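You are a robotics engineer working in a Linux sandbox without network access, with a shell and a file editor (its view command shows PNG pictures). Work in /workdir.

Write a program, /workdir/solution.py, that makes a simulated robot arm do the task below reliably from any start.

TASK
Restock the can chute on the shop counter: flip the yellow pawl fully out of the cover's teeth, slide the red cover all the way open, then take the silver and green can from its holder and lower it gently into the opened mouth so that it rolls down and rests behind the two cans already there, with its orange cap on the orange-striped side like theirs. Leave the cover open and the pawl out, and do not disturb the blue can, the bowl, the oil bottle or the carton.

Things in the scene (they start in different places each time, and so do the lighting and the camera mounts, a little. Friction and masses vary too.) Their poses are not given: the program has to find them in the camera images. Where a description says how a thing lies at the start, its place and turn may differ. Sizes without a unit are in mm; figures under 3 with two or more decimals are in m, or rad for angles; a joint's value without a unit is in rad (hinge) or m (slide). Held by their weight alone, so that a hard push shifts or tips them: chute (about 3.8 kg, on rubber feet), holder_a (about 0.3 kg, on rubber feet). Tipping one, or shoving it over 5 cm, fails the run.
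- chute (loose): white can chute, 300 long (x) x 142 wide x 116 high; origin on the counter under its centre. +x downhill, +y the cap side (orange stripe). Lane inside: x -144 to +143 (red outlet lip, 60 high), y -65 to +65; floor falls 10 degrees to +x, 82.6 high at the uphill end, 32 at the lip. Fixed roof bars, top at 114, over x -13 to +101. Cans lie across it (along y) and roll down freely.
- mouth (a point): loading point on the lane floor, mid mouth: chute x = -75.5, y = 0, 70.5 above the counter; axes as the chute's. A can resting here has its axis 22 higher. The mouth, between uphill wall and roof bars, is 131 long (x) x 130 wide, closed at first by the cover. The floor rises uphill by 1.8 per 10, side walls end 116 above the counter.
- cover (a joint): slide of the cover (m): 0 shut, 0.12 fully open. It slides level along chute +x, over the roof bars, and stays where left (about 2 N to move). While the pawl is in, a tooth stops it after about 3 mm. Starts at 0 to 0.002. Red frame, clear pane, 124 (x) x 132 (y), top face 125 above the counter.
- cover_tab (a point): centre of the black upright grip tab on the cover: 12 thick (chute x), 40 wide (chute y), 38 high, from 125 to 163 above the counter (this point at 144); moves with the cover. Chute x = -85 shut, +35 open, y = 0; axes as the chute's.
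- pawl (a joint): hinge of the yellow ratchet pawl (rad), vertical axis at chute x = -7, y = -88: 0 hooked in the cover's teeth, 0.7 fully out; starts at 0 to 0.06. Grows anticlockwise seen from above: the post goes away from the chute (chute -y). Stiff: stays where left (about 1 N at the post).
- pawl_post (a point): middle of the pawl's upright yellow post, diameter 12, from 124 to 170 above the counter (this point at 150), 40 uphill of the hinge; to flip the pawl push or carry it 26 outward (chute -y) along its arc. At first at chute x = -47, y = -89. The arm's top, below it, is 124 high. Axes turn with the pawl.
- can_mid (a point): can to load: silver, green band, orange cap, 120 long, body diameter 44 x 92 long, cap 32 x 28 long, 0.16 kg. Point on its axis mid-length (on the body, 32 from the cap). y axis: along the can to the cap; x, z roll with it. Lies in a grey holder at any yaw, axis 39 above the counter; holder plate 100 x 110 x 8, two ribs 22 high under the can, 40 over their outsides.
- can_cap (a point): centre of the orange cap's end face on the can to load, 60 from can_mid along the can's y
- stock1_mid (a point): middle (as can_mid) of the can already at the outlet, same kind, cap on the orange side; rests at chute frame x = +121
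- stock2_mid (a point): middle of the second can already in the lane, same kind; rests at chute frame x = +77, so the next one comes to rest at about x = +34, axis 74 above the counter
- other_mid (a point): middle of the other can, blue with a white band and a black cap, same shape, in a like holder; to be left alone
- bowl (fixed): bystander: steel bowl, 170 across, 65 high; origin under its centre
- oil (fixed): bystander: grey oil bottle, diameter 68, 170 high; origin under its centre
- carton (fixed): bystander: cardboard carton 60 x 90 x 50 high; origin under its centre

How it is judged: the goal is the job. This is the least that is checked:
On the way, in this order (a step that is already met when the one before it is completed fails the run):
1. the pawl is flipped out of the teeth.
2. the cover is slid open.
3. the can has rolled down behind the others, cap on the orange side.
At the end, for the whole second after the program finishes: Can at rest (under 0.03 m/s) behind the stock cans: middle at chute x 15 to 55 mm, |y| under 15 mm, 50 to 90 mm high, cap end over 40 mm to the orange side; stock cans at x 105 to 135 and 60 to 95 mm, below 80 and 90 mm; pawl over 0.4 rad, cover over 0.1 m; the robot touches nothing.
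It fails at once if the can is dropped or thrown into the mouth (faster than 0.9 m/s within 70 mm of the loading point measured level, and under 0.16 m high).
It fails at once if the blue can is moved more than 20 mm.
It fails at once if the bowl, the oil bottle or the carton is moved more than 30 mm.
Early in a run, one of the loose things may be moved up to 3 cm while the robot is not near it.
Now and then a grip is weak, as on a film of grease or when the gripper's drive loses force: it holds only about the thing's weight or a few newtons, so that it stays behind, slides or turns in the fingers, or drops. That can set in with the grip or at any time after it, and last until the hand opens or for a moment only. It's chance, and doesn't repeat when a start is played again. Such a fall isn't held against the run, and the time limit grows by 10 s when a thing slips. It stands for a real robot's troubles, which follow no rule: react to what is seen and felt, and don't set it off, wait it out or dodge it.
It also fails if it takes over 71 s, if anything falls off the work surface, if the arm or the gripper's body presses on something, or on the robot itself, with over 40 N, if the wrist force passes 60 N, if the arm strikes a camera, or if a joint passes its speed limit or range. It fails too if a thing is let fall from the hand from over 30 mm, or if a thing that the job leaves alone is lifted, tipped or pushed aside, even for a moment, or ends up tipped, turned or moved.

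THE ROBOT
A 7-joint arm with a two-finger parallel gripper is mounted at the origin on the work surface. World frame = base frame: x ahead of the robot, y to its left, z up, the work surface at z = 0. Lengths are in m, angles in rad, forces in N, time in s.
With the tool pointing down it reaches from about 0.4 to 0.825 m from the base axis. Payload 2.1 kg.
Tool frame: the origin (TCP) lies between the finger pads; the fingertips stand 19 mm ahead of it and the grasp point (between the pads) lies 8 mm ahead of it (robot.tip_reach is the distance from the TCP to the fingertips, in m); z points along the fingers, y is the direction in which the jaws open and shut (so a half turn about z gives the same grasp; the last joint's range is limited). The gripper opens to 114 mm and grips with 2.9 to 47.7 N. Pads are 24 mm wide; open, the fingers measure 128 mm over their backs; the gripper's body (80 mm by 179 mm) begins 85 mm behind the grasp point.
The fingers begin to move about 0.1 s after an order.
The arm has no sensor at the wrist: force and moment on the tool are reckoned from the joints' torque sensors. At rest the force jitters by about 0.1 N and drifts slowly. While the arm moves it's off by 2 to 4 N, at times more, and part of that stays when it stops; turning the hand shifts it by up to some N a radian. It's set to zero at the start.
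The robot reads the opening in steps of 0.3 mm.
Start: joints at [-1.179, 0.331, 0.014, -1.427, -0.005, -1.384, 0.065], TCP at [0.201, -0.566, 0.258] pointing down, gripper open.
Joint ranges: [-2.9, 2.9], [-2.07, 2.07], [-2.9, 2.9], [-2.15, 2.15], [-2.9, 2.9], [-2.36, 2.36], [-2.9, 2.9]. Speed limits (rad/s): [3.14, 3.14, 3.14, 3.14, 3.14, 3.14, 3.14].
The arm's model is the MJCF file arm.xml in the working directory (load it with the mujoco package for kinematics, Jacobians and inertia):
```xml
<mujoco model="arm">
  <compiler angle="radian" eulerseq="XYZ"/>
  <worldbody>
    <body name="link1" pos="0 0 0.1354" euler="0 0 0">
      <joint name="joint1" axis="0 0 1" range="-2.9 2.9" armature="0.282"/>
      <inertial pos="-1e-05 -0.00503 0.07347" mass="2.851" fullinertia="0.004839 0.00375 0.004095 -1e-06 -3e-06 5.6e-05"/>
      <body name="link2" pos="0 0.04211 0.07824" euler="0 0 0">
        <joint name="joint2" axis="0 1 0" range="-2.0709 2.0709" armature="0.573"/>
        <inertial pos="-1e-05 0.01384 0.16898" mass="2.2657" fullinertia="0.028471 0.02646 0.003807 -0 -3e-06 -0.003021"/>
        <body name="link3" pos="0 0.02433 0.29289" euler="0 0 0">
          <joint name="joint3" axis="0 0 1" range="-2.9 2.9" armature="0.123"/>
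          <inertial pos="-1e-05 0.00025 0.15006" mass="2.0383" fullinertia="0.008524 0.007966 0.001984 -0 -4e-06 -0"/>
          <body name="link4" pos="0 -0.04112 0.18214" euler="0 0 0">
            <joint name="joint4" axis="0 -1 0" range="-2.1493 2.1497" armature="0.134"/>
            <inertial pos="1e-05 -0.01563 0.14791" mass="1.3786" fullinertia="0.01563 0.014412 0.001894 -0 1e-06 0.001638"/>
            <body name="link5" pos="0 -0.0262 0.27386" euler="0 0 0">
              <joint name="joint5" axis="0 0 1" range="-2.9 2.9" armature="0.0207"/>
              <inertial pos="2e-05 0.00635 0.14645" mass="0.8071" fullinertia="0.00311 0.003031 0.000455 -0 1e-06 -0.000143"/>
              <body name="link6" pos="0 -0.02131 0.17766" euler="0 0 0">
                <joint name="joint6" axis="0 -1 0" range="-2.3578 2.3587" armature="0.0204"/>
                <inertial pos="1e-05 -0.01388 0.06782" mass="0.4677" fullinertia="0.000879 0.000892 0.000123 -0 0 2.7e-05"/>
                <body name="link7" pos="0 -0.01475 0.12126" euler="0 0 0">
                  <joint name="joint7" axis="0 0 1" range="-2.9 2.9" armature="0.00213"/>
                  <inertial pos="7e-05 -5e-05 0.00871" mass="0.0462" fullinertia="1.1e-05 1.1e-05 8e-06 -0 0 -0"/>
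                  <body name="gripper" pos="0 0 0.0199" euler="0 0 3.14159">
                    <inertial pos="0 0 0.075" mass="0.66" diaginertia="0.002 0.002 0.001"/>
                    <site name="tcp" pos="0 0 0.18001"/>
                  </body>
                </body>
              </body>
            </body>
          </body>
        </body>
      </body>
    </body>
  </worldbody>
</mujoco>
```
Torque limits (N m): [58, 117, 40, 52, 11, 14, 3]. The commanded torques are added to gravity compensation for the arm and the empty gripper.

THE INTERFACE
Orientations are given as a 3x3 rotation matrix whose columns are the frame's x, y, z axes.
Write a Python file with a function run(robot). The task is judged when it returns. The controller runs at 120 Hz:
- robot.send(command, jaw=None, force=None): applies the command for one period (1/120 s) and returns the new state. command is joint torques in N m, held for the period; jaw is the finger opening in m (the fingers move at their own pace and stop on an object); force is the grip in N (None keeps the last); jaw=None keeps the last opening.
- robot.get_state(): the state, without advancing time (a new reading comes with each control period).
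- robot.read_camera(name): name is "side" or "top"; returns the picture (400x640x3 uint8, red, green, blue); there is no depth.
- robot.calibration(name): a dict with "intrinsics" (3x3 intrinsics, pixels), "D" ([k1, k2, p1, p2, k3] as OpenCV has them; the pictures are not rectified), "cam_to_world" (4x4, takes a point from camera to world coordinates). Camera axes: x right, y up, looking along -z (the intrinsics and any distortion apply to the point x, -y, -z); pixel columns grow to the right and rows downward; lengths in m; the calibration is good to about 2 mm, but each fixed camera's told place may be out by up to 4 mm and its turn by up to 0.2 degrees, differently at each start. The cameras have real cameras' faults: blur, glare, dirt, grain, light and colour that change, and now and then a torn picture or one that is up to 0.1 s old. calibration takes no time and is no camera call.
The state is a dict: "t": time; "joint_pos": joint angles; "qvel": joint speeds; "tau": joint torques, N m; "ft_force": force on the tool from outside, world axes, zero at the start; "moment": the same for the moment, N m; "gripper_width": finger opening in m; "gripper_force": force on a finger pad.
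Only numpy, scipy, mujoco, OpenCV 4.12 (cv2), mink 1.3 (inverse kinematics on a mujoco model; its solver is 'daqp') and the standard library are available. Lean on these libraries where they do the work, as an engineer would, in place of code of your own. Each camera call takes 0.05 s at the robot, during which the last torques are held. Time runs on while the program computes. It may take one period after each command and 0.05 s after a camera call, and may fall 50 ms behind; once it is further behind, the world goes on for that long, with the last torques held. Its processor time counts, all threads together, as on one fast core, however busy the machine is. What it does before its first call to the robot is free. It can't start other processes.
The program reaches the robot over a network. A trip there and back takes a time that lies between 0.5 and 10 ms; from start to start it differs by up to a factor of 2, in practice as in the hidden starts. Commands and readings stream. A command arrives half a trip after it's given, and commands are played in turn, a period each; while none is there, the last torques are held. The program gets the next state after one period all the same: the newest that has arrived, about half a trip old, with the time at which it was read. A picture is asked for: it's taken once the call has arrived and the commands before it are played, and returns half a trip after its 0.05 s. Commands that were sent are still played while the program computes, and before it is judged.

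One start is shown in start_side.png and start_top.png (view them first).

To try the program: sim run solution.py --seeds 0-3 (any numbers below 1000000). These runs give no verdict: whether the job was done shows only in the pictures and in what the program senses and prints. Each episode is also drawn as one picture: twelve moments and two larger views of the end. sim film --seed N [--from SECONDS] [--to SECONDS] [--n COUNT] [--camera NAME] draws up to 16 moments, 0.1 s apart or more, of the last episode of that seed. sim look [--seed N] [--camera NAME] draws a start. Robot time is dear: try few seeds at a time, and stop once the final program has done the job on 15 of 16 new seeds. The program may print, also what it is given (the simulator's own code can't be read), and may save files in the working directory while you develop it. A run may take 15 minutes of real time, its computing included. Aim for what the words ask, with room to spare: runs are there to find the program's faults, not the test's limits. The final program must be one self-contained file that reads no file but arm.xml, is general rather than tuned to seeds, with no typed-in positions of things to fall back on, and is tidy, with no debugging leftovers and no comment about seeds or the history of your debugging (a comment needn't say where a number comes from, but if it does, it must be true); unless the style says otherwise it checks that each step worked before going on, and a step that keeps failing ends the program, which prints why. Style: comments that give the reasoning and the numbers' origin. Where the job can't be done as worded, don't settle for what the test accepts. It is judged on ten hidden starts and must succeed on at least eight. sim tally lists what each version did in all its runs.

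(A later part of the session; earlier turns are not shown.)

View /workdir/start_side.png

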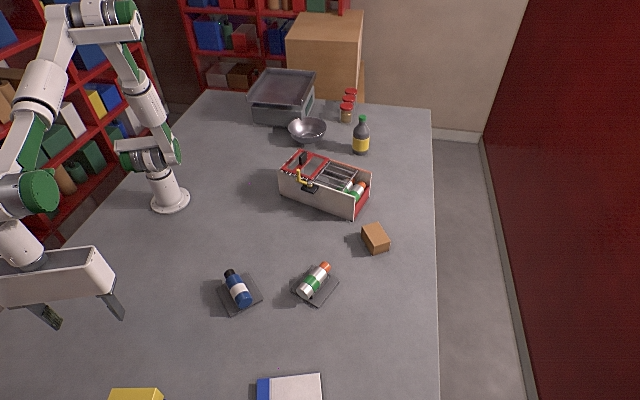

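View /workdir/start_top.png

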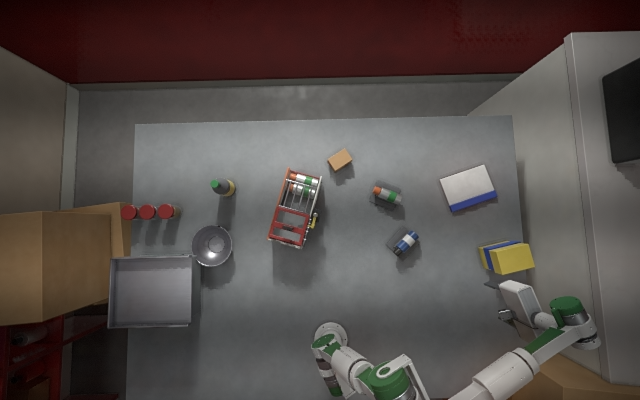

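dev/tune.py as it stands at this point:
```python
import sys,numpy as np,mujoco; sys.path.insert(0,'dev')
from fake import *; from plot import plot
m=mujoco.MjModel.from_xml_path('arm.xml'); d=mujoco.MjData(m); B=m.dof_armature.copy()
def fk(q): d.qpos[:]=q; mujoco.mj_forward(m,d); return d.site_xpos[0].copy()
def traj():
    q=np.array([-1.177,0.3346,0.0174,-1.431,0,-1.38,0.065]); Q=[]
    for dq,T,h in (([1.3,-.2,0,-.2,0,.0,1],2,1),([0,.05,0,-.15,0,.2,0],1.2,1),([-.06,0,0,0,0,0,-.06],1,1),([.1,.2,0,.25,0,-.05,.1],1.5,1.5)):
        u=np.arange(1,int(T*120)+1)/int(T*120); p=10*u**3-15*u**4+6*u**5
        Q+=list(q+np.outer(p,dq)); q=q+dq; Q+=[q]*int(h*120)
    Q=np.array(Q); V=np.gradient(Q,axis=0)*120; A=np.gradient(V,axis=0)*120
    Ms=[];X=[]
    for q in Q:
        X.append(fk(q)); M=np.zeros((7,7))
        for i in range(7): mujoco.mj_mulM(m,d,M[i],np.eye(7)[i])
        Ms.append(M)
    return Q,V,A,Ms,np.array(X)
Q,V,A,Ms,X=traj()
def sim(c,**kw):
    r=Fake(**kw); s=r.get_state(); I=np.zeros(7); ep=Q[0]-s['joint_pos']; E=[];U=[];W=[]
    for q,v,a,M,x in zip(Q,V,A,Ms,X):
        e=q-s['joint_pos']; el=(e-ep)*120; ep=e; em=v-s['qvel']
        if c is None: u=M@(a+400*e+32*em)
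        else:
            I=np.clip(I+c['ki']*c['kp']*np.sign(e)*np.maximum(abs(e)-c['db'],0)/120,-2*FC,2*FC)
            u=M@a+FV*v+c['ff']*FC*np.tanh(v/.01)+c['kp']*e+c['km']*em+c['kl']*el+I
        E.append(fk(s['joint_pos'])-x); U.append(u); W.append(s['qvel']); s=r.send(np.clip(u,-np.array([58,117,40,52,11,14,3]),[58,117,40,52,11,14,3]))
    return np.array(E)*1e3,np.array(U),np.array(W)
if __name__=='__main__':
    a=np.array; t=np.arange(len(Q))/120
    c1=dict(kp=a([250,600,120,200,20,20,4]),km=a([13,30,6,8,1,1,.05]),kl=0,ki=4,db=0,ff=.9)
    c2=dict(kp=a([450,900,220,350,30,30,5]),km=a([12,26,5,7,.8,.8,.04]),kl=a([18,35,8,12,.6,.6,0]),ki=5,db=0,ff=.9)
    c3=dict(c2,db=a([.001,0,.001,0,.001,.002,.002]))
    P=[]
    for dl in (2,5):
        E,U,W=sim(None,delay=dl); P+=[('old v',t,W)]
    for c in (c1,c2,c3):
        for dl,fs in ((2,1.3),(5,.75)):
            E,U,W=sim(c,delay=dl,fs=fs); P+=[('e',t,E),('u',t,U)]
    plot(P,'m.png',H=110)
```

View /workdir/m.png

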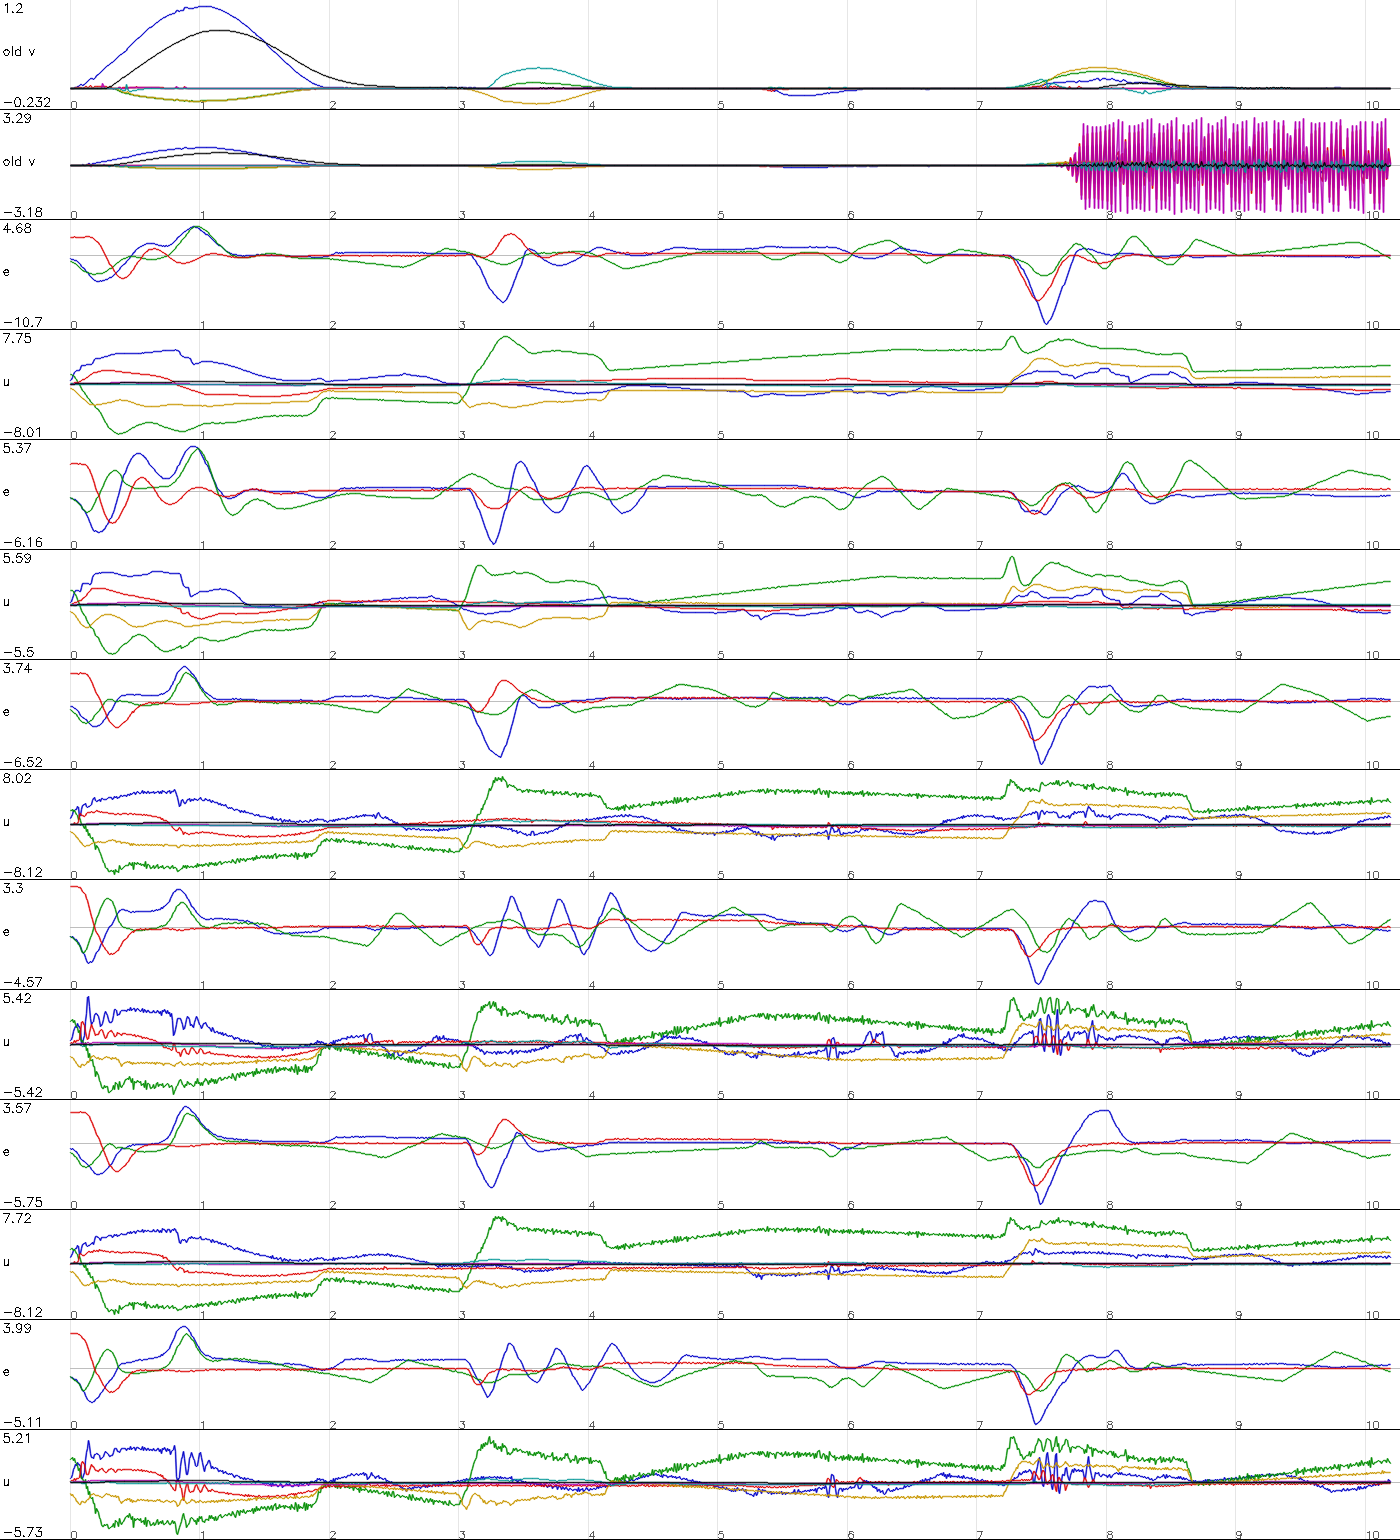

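```bash
cd /workdir; sed -i 's|^            I=np.clip(I+|            I=I*np.where(I*v<0,1-.15*np.tanh(abs(v)/.01)*(e*v>0),1)\n            I=np.clip(I+|' dev/tune.py
cat > dev/opt.py <<'E'
from tune import *
from multiprocessing import Pool
np.set_printoptions(precision=3,suppress=True,linewidth=170)
x0=np.log(np.r_[400,900,180,300,25,25,5, 12,26,5,7,.8,.8,.04, 12,30,5,10,.5,.5,.02, 4])
def cfg(x):
    p=np.exp(x); return dict(kp=p[:7],km=p[7:14],kl=p[14:21],ki=p[21],ff=.9,db=np.array([.0007,0,.0007,0,.001,.001,.001]))
def f(x):
    J=0
    for dl,fs in ((1,1.3),(4,1),(7,.7)):
        E,U,W=sim(cfg(x),delay=dl,fs=fs); J+=np.sqrt(np.mean((E[60:]*[1,2,1])**2))+3*np.sqrt(np.mean((np.diff(U,axis=0)/FC)**2))
    return J
if __name__=='__main__':
    r=np.random.default_rng(0); x=x0
    with Pool(4) as p:
        for it in range(25):
            S=x+r.normal(0,.2,(32,22)); J=np.array(p.map(f,S)); x=S[np.argsort(J)[:8]].mean(0)
            if it%4==0: print(np.median(J),J.min())
    print(cfg(x)); P=[]; t=np.arange(len(Q))/120
    for dl,fs in ((1,1.3),(4,1),(7,.7)):
        E,U,W=sim(cfg(x),delay=dl,fs=fs); print(abs(E[60:]).max(0),E[60:].std(0))
E
cd /workdir; OMP_NUM_THREADS=1 PYTHONPATH=dev python dev/opt.py
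```

```bash
cd /workdir; cat > dev/snap.py <<'E'
import pickle
def run(robot):
    cal={n:robot.calibration(n) for n in ('side','top')}
    ims={n:[robot.read_camera(n) for _ in range(3)] for n in cal}
    k='%d'%(abs(cal['top']['cam_to_world'][0][3])*1e6); print(k)
    pickle.dump((cal,ims),open('data/snap_%s.pkl'%k,'wb'))
E
sim run dev/snap.py --seeds 0-23 > o.txt; python - <<'E'
import re,os,pickle,cv2,numpy as np
for s,k in re.findall(r'seed (\d+): ran.*?printed:\s+(\d+)',open('o.txt').read(),re.S): os.rename(f'data/snap_{k}.pkl',f'data/s{s}.pkl')
for n,b in (('top',(170,110,470,310)),('side',(170,110,470,380))):
    T=[]
    for s in range(24):
        cal,ims=pickle.load(open(f'data/s{s}.pkl','rb')); T.append(ims[n][0][b[1]:b[3],b[0]:b[2],::-1])
    cv2.imwrite(f'z_{n}.png',np.vstack([np.hstack(T[i:i+6]) for i in range(0,24,6)]))
E
head -5 o.txt
```

View /workdir/z_top.png

View /workdir/z_side.png

```text
Traceback (most recent call last):
  File "/workdir/dev/opt.py", line 1, in <module>
    from tune import *
  File "/workdir/dev/tune.py", line 2, in <module>
    from fake import *; from plot import plot
                        ^^^^^^^^^^^^^^^^^^^^^
  File "/workdir/dev/plot.py", line 1, in <module>
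    import numpy as np, cv2
ModuleNotFoundError: No module named 'cv2'
```

```text
seed 0: ran (1.62 s)
  peaks (forces smoothed over 0.04 s; joint_speed as a share of its limit): {'wrist_N': 1.18, 'joint_speed': 0.05}
  printed:
    483382
seed 1: ran (1.62 s)
```

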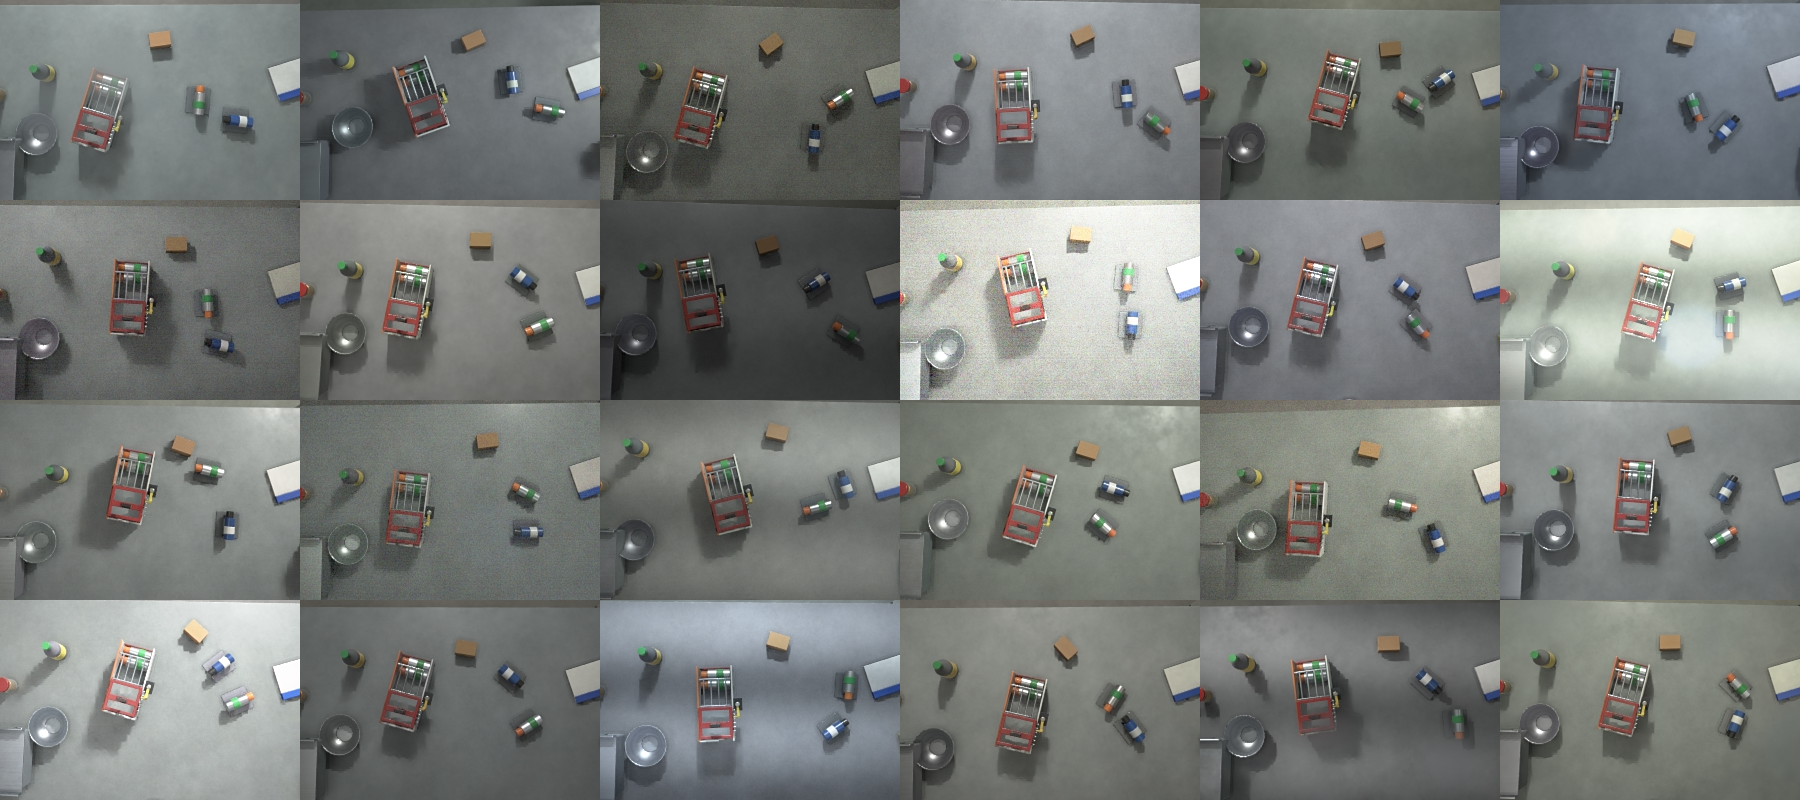

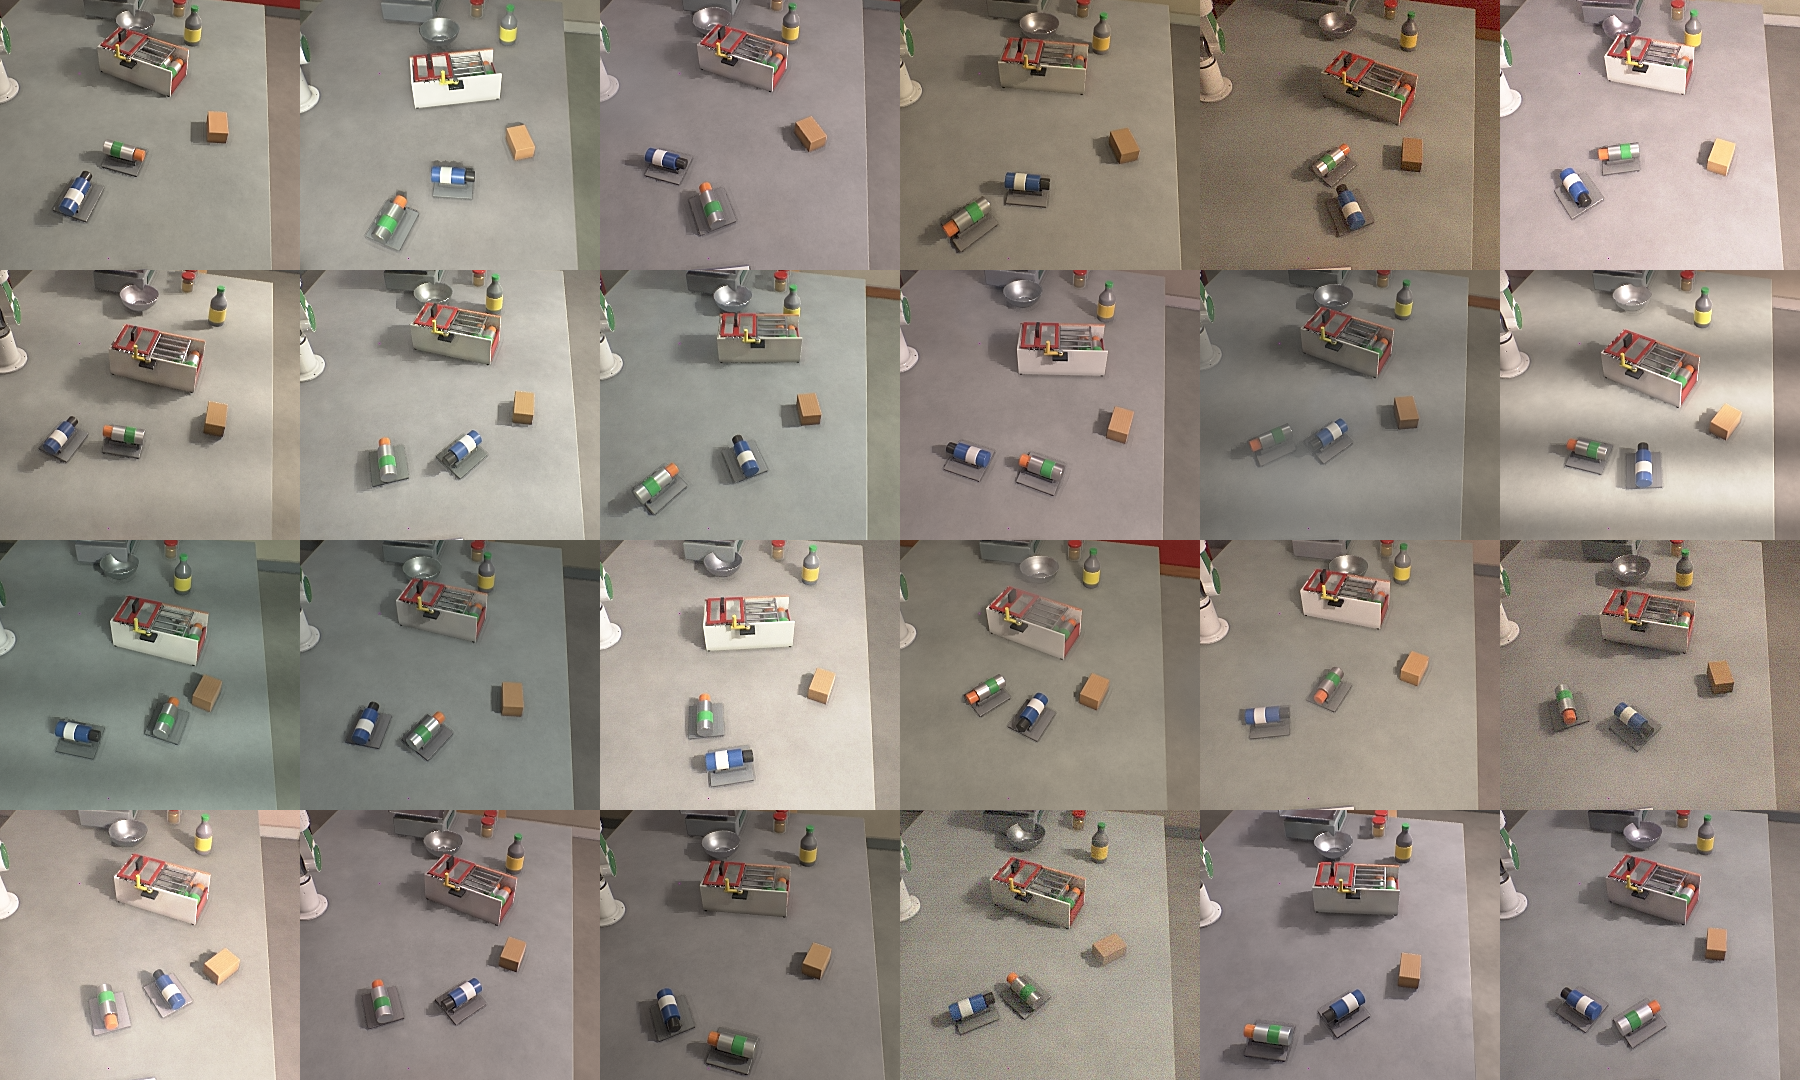

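```bash
cd /workdir; OMP_NUM_THREADS=1 python dev/opt.py
```

```bash
cd /workdir; cat > dev/vis.py <<'E'
import itertools, cv2, numpy as np
from scipy.optimize import least_squares
from scipy.spatial.transform import Rotation
cv2.setNumThreads(1)
WARM,GREEN,YELLOW,PLAIN=(255,0,0),(0,255,0),(0,0,255),(0,0,0)
ORANGE=(190,0,0)
def rz(a): c,s=np.cos(a),np.sin(a); return np.array([[c,-s,0],[s,c,0],[0,0,1]])
class Camera:
    def __init__(s,cal):
        s.K,s.D=cal['intrinsics'],cal['D']; T=np.array(cal['cam_to_world']); s.R=T[:3,:3]*[1,-1,-1]; s.place=T[:3,3].copy()
    def project(s,P):
        c=(P-s.place)@s.R; x,y=c[...,0]/c[...,2],c[...,1]/c[...,2]; k1,k2,p1,p2,k3=s.D; r=x*x+y*y; g=1+r*(k1+r*(k2+r*k3))
        return np.stack([(x*g+2*p1*x*y+p2*(r+2*x*x))*s.K[0,0]+s.K[0,2],(y*g+p1*(r+2*y*y)+2*p2*x*y)*s.K[1,1]+s.K[1,2]],-1)
    def sample(s,im,P): return cv2.remap(im,s.project(P).astype(np.float32),None,cv2.INTER_LINEAR)
    def set(s,frames):
        im=np.median(frames,0).astype(np.float32)
        im/=np.median(s.sample(im,grid(0)[::4,::4]),(0,1)); s.im=im
        r,g,b=cv2.split(im)
        s.col=np.maximum(cv2.merge([r-g-.5*abs(g-b),g-np.maximum(r,b),g-b-1.2*abs(r-g)]),0)
def grid(z,step=.004):
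    x,y=np.meshgrid(np.arange(.2,.95,step),np.arange(-.7,.55,step)); return np.dstack([x,y,x*0+z])
def box(x,y,z): return np.array(list(itertools.product(x,y,z)))/1e3
A=np.linspace(0,2*np.pi,16,endpoint=False)
def drum(r,y): return np.array([(r*np.cos(a),e,r*np.sin(a)) for a in A for e in y])/1e3
BAND=(-36,-10)
def canparts(BAND): return [(drum(22,(-60,BAND[0])),PLAIN),(drum(22,BAND),GREEN),(drum(22,(BAND[1],32)),PLAIN),(drum(16,(32,60)),ORANGE)]
CAN=canparts(BAND)
def can(p,eye):
    R=rz(p[3]); return sorted([(v@R.T+p[:3],c) for v,c in CAN],key=lambda q:-np.linalg.norm(q[0].mean(0)-eye))
COVER=[(box((-137,-125),(-66,66),(119,125)),WARM),(box((-25,-13),(-66,66),(119,125)),WARM),(box((-137,-13),(-66,-54),(119,125)),WARM),(box((-137,-13),(54,66),(119,125)),WARM),(box((-95,-75),(-66,66),(119,125)),WARM),(box((-91,-79),(-20,20),(125,163)),PLAIN)]
FIX=[(box((143,150),(-65,65),(6,60)),WARM),(box((-150,150),(-71,-65),(6,116)),PLAIN),(box((-150,150),(65,71),(116,)),ORANGE)]
def chute(p,eye):
    R=rz(p[2]); o=np.r_[p[:2],0]; out=[]
    for x,z in ((.121,.058),(.077,.066)): out+=can(np.r_[R@[x,0,z]+o,p[2]],eye)
    return out+[(v@R.T+o,c) for v,c in FIX+COVER]
def render(parts,project,lo,size,blur=.9):
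    im=np.zeros((size[1]*4,size[0]*4,3),np.uint8)
    px=np.rint(((project(np.vstack([v for v,c in parts]))-lo)*4+1.5)*16).astype(np.int32); i=0
    for v,c in parts: cv2.fillConvexPoly(im,cv2.convexHull(px[i:i+len(v)]),c,cv2.LINE_8,4); i+=len(v)
    return cv2.GaussianBlur(cv2.resize(im,tuple(size),interpolation=cv2.INTER_AREA).astype(np.float32)/255,(0,0),blur)
def fit(cam,model,p0,steps):
    p0=np.array(p0,float); steps=np.array(steps); free=steps>0
    px=cam.project(np.vstack([v for v,c in model(p0,cam.place)])); lo=np.floor(px.min(0)).astype(int)-6; size=np.ceil(px.max(0)).astype(int)+7-lo
    obs=cam.col[lo[1]:lo[1]+size[1],lo[0]:lo[0]+size[0]].reshape(-1,3)
    def full(x): p=p0.copy(); p[free]+=x*steps[free]; return p
    def res(x):
        m=render(model(full(x),cam.place),cam.project,lo,size).reshape(-1,3); g=np.einsum('ij,ij->j',m,obs)/(np.einsum('ij,ij->j',m,m)+1e-6); return (m*g-obs).ravel()
    jac=lambda x:np.stack([(res(x+e)-res(x-e))/2 for e in np.eye(len(x))],1)
    r=least_squares(res,np.zeros(free.sum()),jac,x_scale=4,max_nfev=8,ftol=1e-3)
    return full(r.x),1-2*r.cost/(obs**2).sum()
def search(cams,model,z,half):
    G=grid(z); maps=[cv2.GaussianBlur(c.sample(c.col,G),(0,0),1) for c in cams]; maps=[m[...,0]-m[...,1] for m in maps]; best=(-1,)
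    for yaw in np.radians(np.arange(-180,180,10)):
        t=render(model(yaw),lambda P:P[:,:2]/.004,-half,(2*half+1,)*2,1.5); t=t[...,0]-t[...,1]; t-=t.mean()
        sc=np.min([cv2.filter2D(m,-1,t)/np.sqrt((t*t).sum()*(cv2.boxFilter(m*m,-1,t.shape,normalize=False)+.3)) for m in maps],0)
        _,v,_,(i,j)=cv2.minMaxLoc(sc)
        if v>best[0]: best=(v,*G[j,i,:2],yaw)
    return best
if __name__=='__main__':
    import pickle,time
    np.set_printoptions(precision=3,suppress=True,linewidth=190)
    acc={}; up=np.array([0,0,9.])
    for s in range(24):
        cal,ims=pickle.load(open(f'data/s{s}.pkl','rb')); cams=[Camera(cal[n]) for n in ('top','side')]; t0=time.time()
        for c,n in zip(cams,('top','side')): c.set(ims[n])
        b=search(cams,lambda a:[((v+[.075,0,0])@rz(a).T,c) for v,c in FIX[2:]+COVER],.122,26); p0=np.r_[b[1:3]+(rz(b[3])@[.075,0,0])[:2],b[3]]; t1=time.time()
        F=[fit(c,chute,p0,[.0015,.0015,.015]) for c in cams]; t2=time.time()
        k=search(cams,lambda a:can(np.array([0,0,0,a]),up),.045,20)
        C=[fit(c,can,[k[1],k[2],.039,k[3]],[.0015,.0015,0,.03]) for c in cams]
        print(s,'%.2f'%b[0],F[0][0],(F[1][0]-F[0][0])*[1e3,1e3,57],'%.2f %.2f | %.2f'%(F[0][1],F[1][1],k[0]),C[0][0],(C[1][0]-C[0][0])[[0,1,3]]*[1e3,1e3,57],'%.2f %.2f  t %.2f %.2f'%(C[0][1],C[1][1],t1-t0,t2-t1))
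        for i,c in enumerate(cams):
            x,y=np.meshgrid(np.arange(-170,170,.25),np.arange(100,-130,-.25)); p=F[i][0]
            acc.setdefault(('ch',i),[]).append(c.sample(c.im,np.dstack([x,y,x*0+123])/1e3@rz(p[2]).T+[*p[:2],0]))
            y,x=np.meshgrid(np.arange(-85,85,.25),np.arange(-50,50,.25)); p=C[i][0]
            acc.setdefault(('can',i),[]).append(c.sample(c.im,np.dstack([x,y,x*0+55])/1e3@rz(p[3]).T+[*p[:2],0]))
    I={k:np.clip(np.median(v,0)*120,0,255).astype(np.uint8)[...,::-1].copy() for k,v in acc.items()}
    for k,im in I.items():
        h=im.shape[1]//8
        for x in range(-160,170,20): cv2.line(im,((x+h)*4,0),((x+h)*4,15),0); cv2.putText(im,str(x),((x+h)*4-12,28),0,.4,0)
    cv2.imwrite('m.png',np.vstack([I['ch',0],I['ch',1][:800],np.hstack([I['can',0],I['can',1]])]))
E
OMP_NUM_THREADS=1 python dev/vis.py
```

View /workdir/m.png

```text
4.4190823271143564 4.009867475827889
4.175964994042738 3.8125749602986367
4.008850514867251 3.655655899999463
3.9614966379632124 3.716871683219378
4.034832679136757 3.670646629310811
4.012683916215293 3.630982093628407
4.035533061769784 3.707728161145206
{'kp': array([ 337.019, 1682.298,  338.171,  328.639,   22.324,   34.892,    7.756]), 'km': array([14.533, 30.138,  3.306,  7.604,  0.903,  0.971,  0.033]), 'kl': array([ 5.449, 18.843,  3.479,  9.611,  0.651,  0.854,  0.019]), 'ki': np.float64(2.323938822869073), 'ff': 0.9, 'db': array([0.001, 0.   , 0.001, 0.   , 0.001, 0.001, 0.001])}
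[4.12  2.284 2.436] [0.845 0.815 0.394]
[3.422 2.697 2.115] [0.722 0.774 0.313]
[3.351 2.684 1.431] [0.804 0.754 0.274]
```

```text
0 0.72 [ 0.488  0.213 -0.301] [-4.419  1.882  0.149] 0.86 0.78 | 0.87 [ 0.528 -0.19   0.039 -1.669] [-3.718 -0.015 -1.056] 0.96 0.94  t 0.24 0.05
1 0.73 [0.539 0.145 0.32 ] [ 5.602 -6.802 -0.719] 0.75 0.61 | 0.91 [ 0.474 -0.391  0.039 -0.205] [ 3.955 -6.435  0.01 ] 0.93 0.94  t 0.23 0.04
2 0.71 [ 0.493  0.212 -0.242] [ 2.07   3.16  -0.195] 0.88 0.80 | 0.88 [ 0.535 -0.373  0.039  0.584] [3.324 3.549 0.828] 0.92 0.92  t 0.24 0.06
3 0.74 [0.481 0.188 0.078] [ 1.698 -1.324 -0.227] 0.88 0.85 | 0.91 [ 0.418 -0.415  0.039  2.495] [ 0.033  2.634 -0.876] 0.95 0.95  t 0.23 0.04
4 0.73 [ 0.572  0.099 -0.25 ] [-3.181 -2.782 -0.196] 0.87 0.83 | 0.90 [ 0.534 -0.217  0.039 -0.516] [-2.853 -5.708  0.636] 0.94 0.87  t 0.22 0.06
5 0.74 [ 0.504  0.233 -0.118] [-4.111  4.447  0.662] 0.86 0.53 | 0.92 [ 0.482 -0.173  0.039  1.875] [-2.958  1.883  1.576] 0.96 0.95  t 0.22 0.04
6 0.71 [ 0.54   0.095 -0.055] [2.785 5.198 0.029] 0.85 0.83 | 0.93 [ 0.517 -0.228  0.039  1.627] [ 4.002  4.541 -0.005] 0.95 0.94  t 0.23 0.04
7 0.77 [ 0.524  0.209 -0.152] [-3.053  4.596 -0.137] 0.85 0.70 | 0.85 [ 0.425 -0.33   0.039  0.433] [-2.749  1.501  0.239] 0.94 0.93  t 0.23 0.04
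8 0.74 [0.543 0.211 0.211] [-0.378 -0.613 -1.064] 0.82 0.75 | 0.92 [ 0.398 -0.405  0.039 -0.518] [-1.174  0.969 -0.422] 0.96 0.93  t 0.24 0.03
9 0.71 [0.584 0.137 0.203] [-9.796  0.756 -0.162] 0.82 0.81 | 0.88 [ 0.621 -0.315  0.039  1.415] [-5.65   1.136  1.639] 0.95 0.95  t 0.26 0.05
10 0.71 [ 0.51   0.163 -0.204] [-6.878  6.392 -0.393] 0.83 0.74 | 0.81 [ 0.4   -0.281  0.039  2.33 ] [-5.962  2.513 -1.328] 0.96 0.96  t 0.23 0.04
11 0.74 [ 0.518  0.045 -0.281] [3.728 4.059 0.058] 0.87 0.82 | 0.91 [ 0.419 -0.3    0.039  1.531] [3.349 3.37  0.171] 0.97 0.95  t 0.23 0.05
12 0.76 [ 0.582  0.095 -0.183] [-3.961  0.513  0.045] 0.84 0.80 | 0.89 [ 0.655 -0.232  0.039 -0.203] [-2.166 -2.31   0.358] 0.94 0.93  t 0.23 0.03
13 0.72 [ 0.493  0.199 -0.128] [-9.6   -0.358 -0.458] 0.89 0.75 | 0.92 [ 0.559 -0.291  0.039 -0.5  ] [-9.715 -2.714  0.966] 0.93 0.93  t 0.23 0.04
14 0.72 [0.521 0.112 0.264] [ 0.868 -6.111 -0.366] 0.84 0.75 | 0.92 [ 0.476 -0.266  0.039  0.317] [ 0.481 -5.022 -0.137] 0.94 0.93  t 0.24 0.05
15 0.69 [ 0.487  0.12  -0.27 ] [-0.698 -0.749 -0.501] 0.90 0.77 | 0.90 [ 0.409 -0.188  0.039  2.453] [-1.25  -0.017 -0.576] 0.96 0.94  t 0.23 0.06
16 0.70 [ 0.462  0.214 -0.078] [ 3.77  -1.186  0.391] 0.89 0.78 | 0.83 [ 0.507 -0.185  0.039  2.894] [ 4.121 -1.285  1.023] 0.96 0.93  t 0.23 0.05
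17 0.72 [ 0.527  0.107 -0.058] [ 1.855 -4.232 -0.179] 0.87 0.82 | 0.90 [ 0.364 -0.267  0.039 -2.576] [ 2.802 -5.454 -0.904] 0.97 0.91  t 0.23 0.04
18 0.72 [ 0.58   0.126 -0.246] [-2.495  6.015  0.409] 0.84 0.74 | 0.87 [ 0.507 -0.342  0.039 -2.717] [-1.382 -0.473 -1.099] 0.93 0.89  t 0.24 0.05
19 0.70 [ 0.57   0.187 -0.26 ] [-3.615 -2.239 -0.445] 0.88 0.80 | 0.84 [ 0.427 -0.317  0.039  0.584] [-3.422 -3.167  0.051] 0.95 0.91  t 0.24 0.07
20 0.77 [0.497 0.145 0.041] [ 1.421 -2.786 -0.035] 0.83 0.80 | 0.95 [ 0.571 -0.424  0.039  1.487] [ 2.888  1.393 -0.21 ] 0.96 0.92  t 0.23 0.04
21 0.72 [ 0.489  0.125 -0.243] [-4.827 -6.853 -0.205] 0.90 0.86 | 0.86 [ 0.537 -0.259  0.039  0.975] [-3.839 -7.003 -0.644] 0.96 0.88  t 0.23 0.06
22 0.73 [0.541 0.18  0.124] [-4.226  4.908 -0.623] 0.78 0.83 | 0.93 [ 0.419 -0.407  0.039  1.631] [-0.597  2.103 -0.125] 0.97 0.94  t 0.23 0.04
23 0.72 [ 0.519  0.129 -0.229] [-6.181 -3.163  0.104] 0.87 0.84 | 0.92 [ 0.58  -0.356  0.039 -0.791] [-3.598 -3.087  1.34 ] 0.96 0.94  t 0.23 0.05
```

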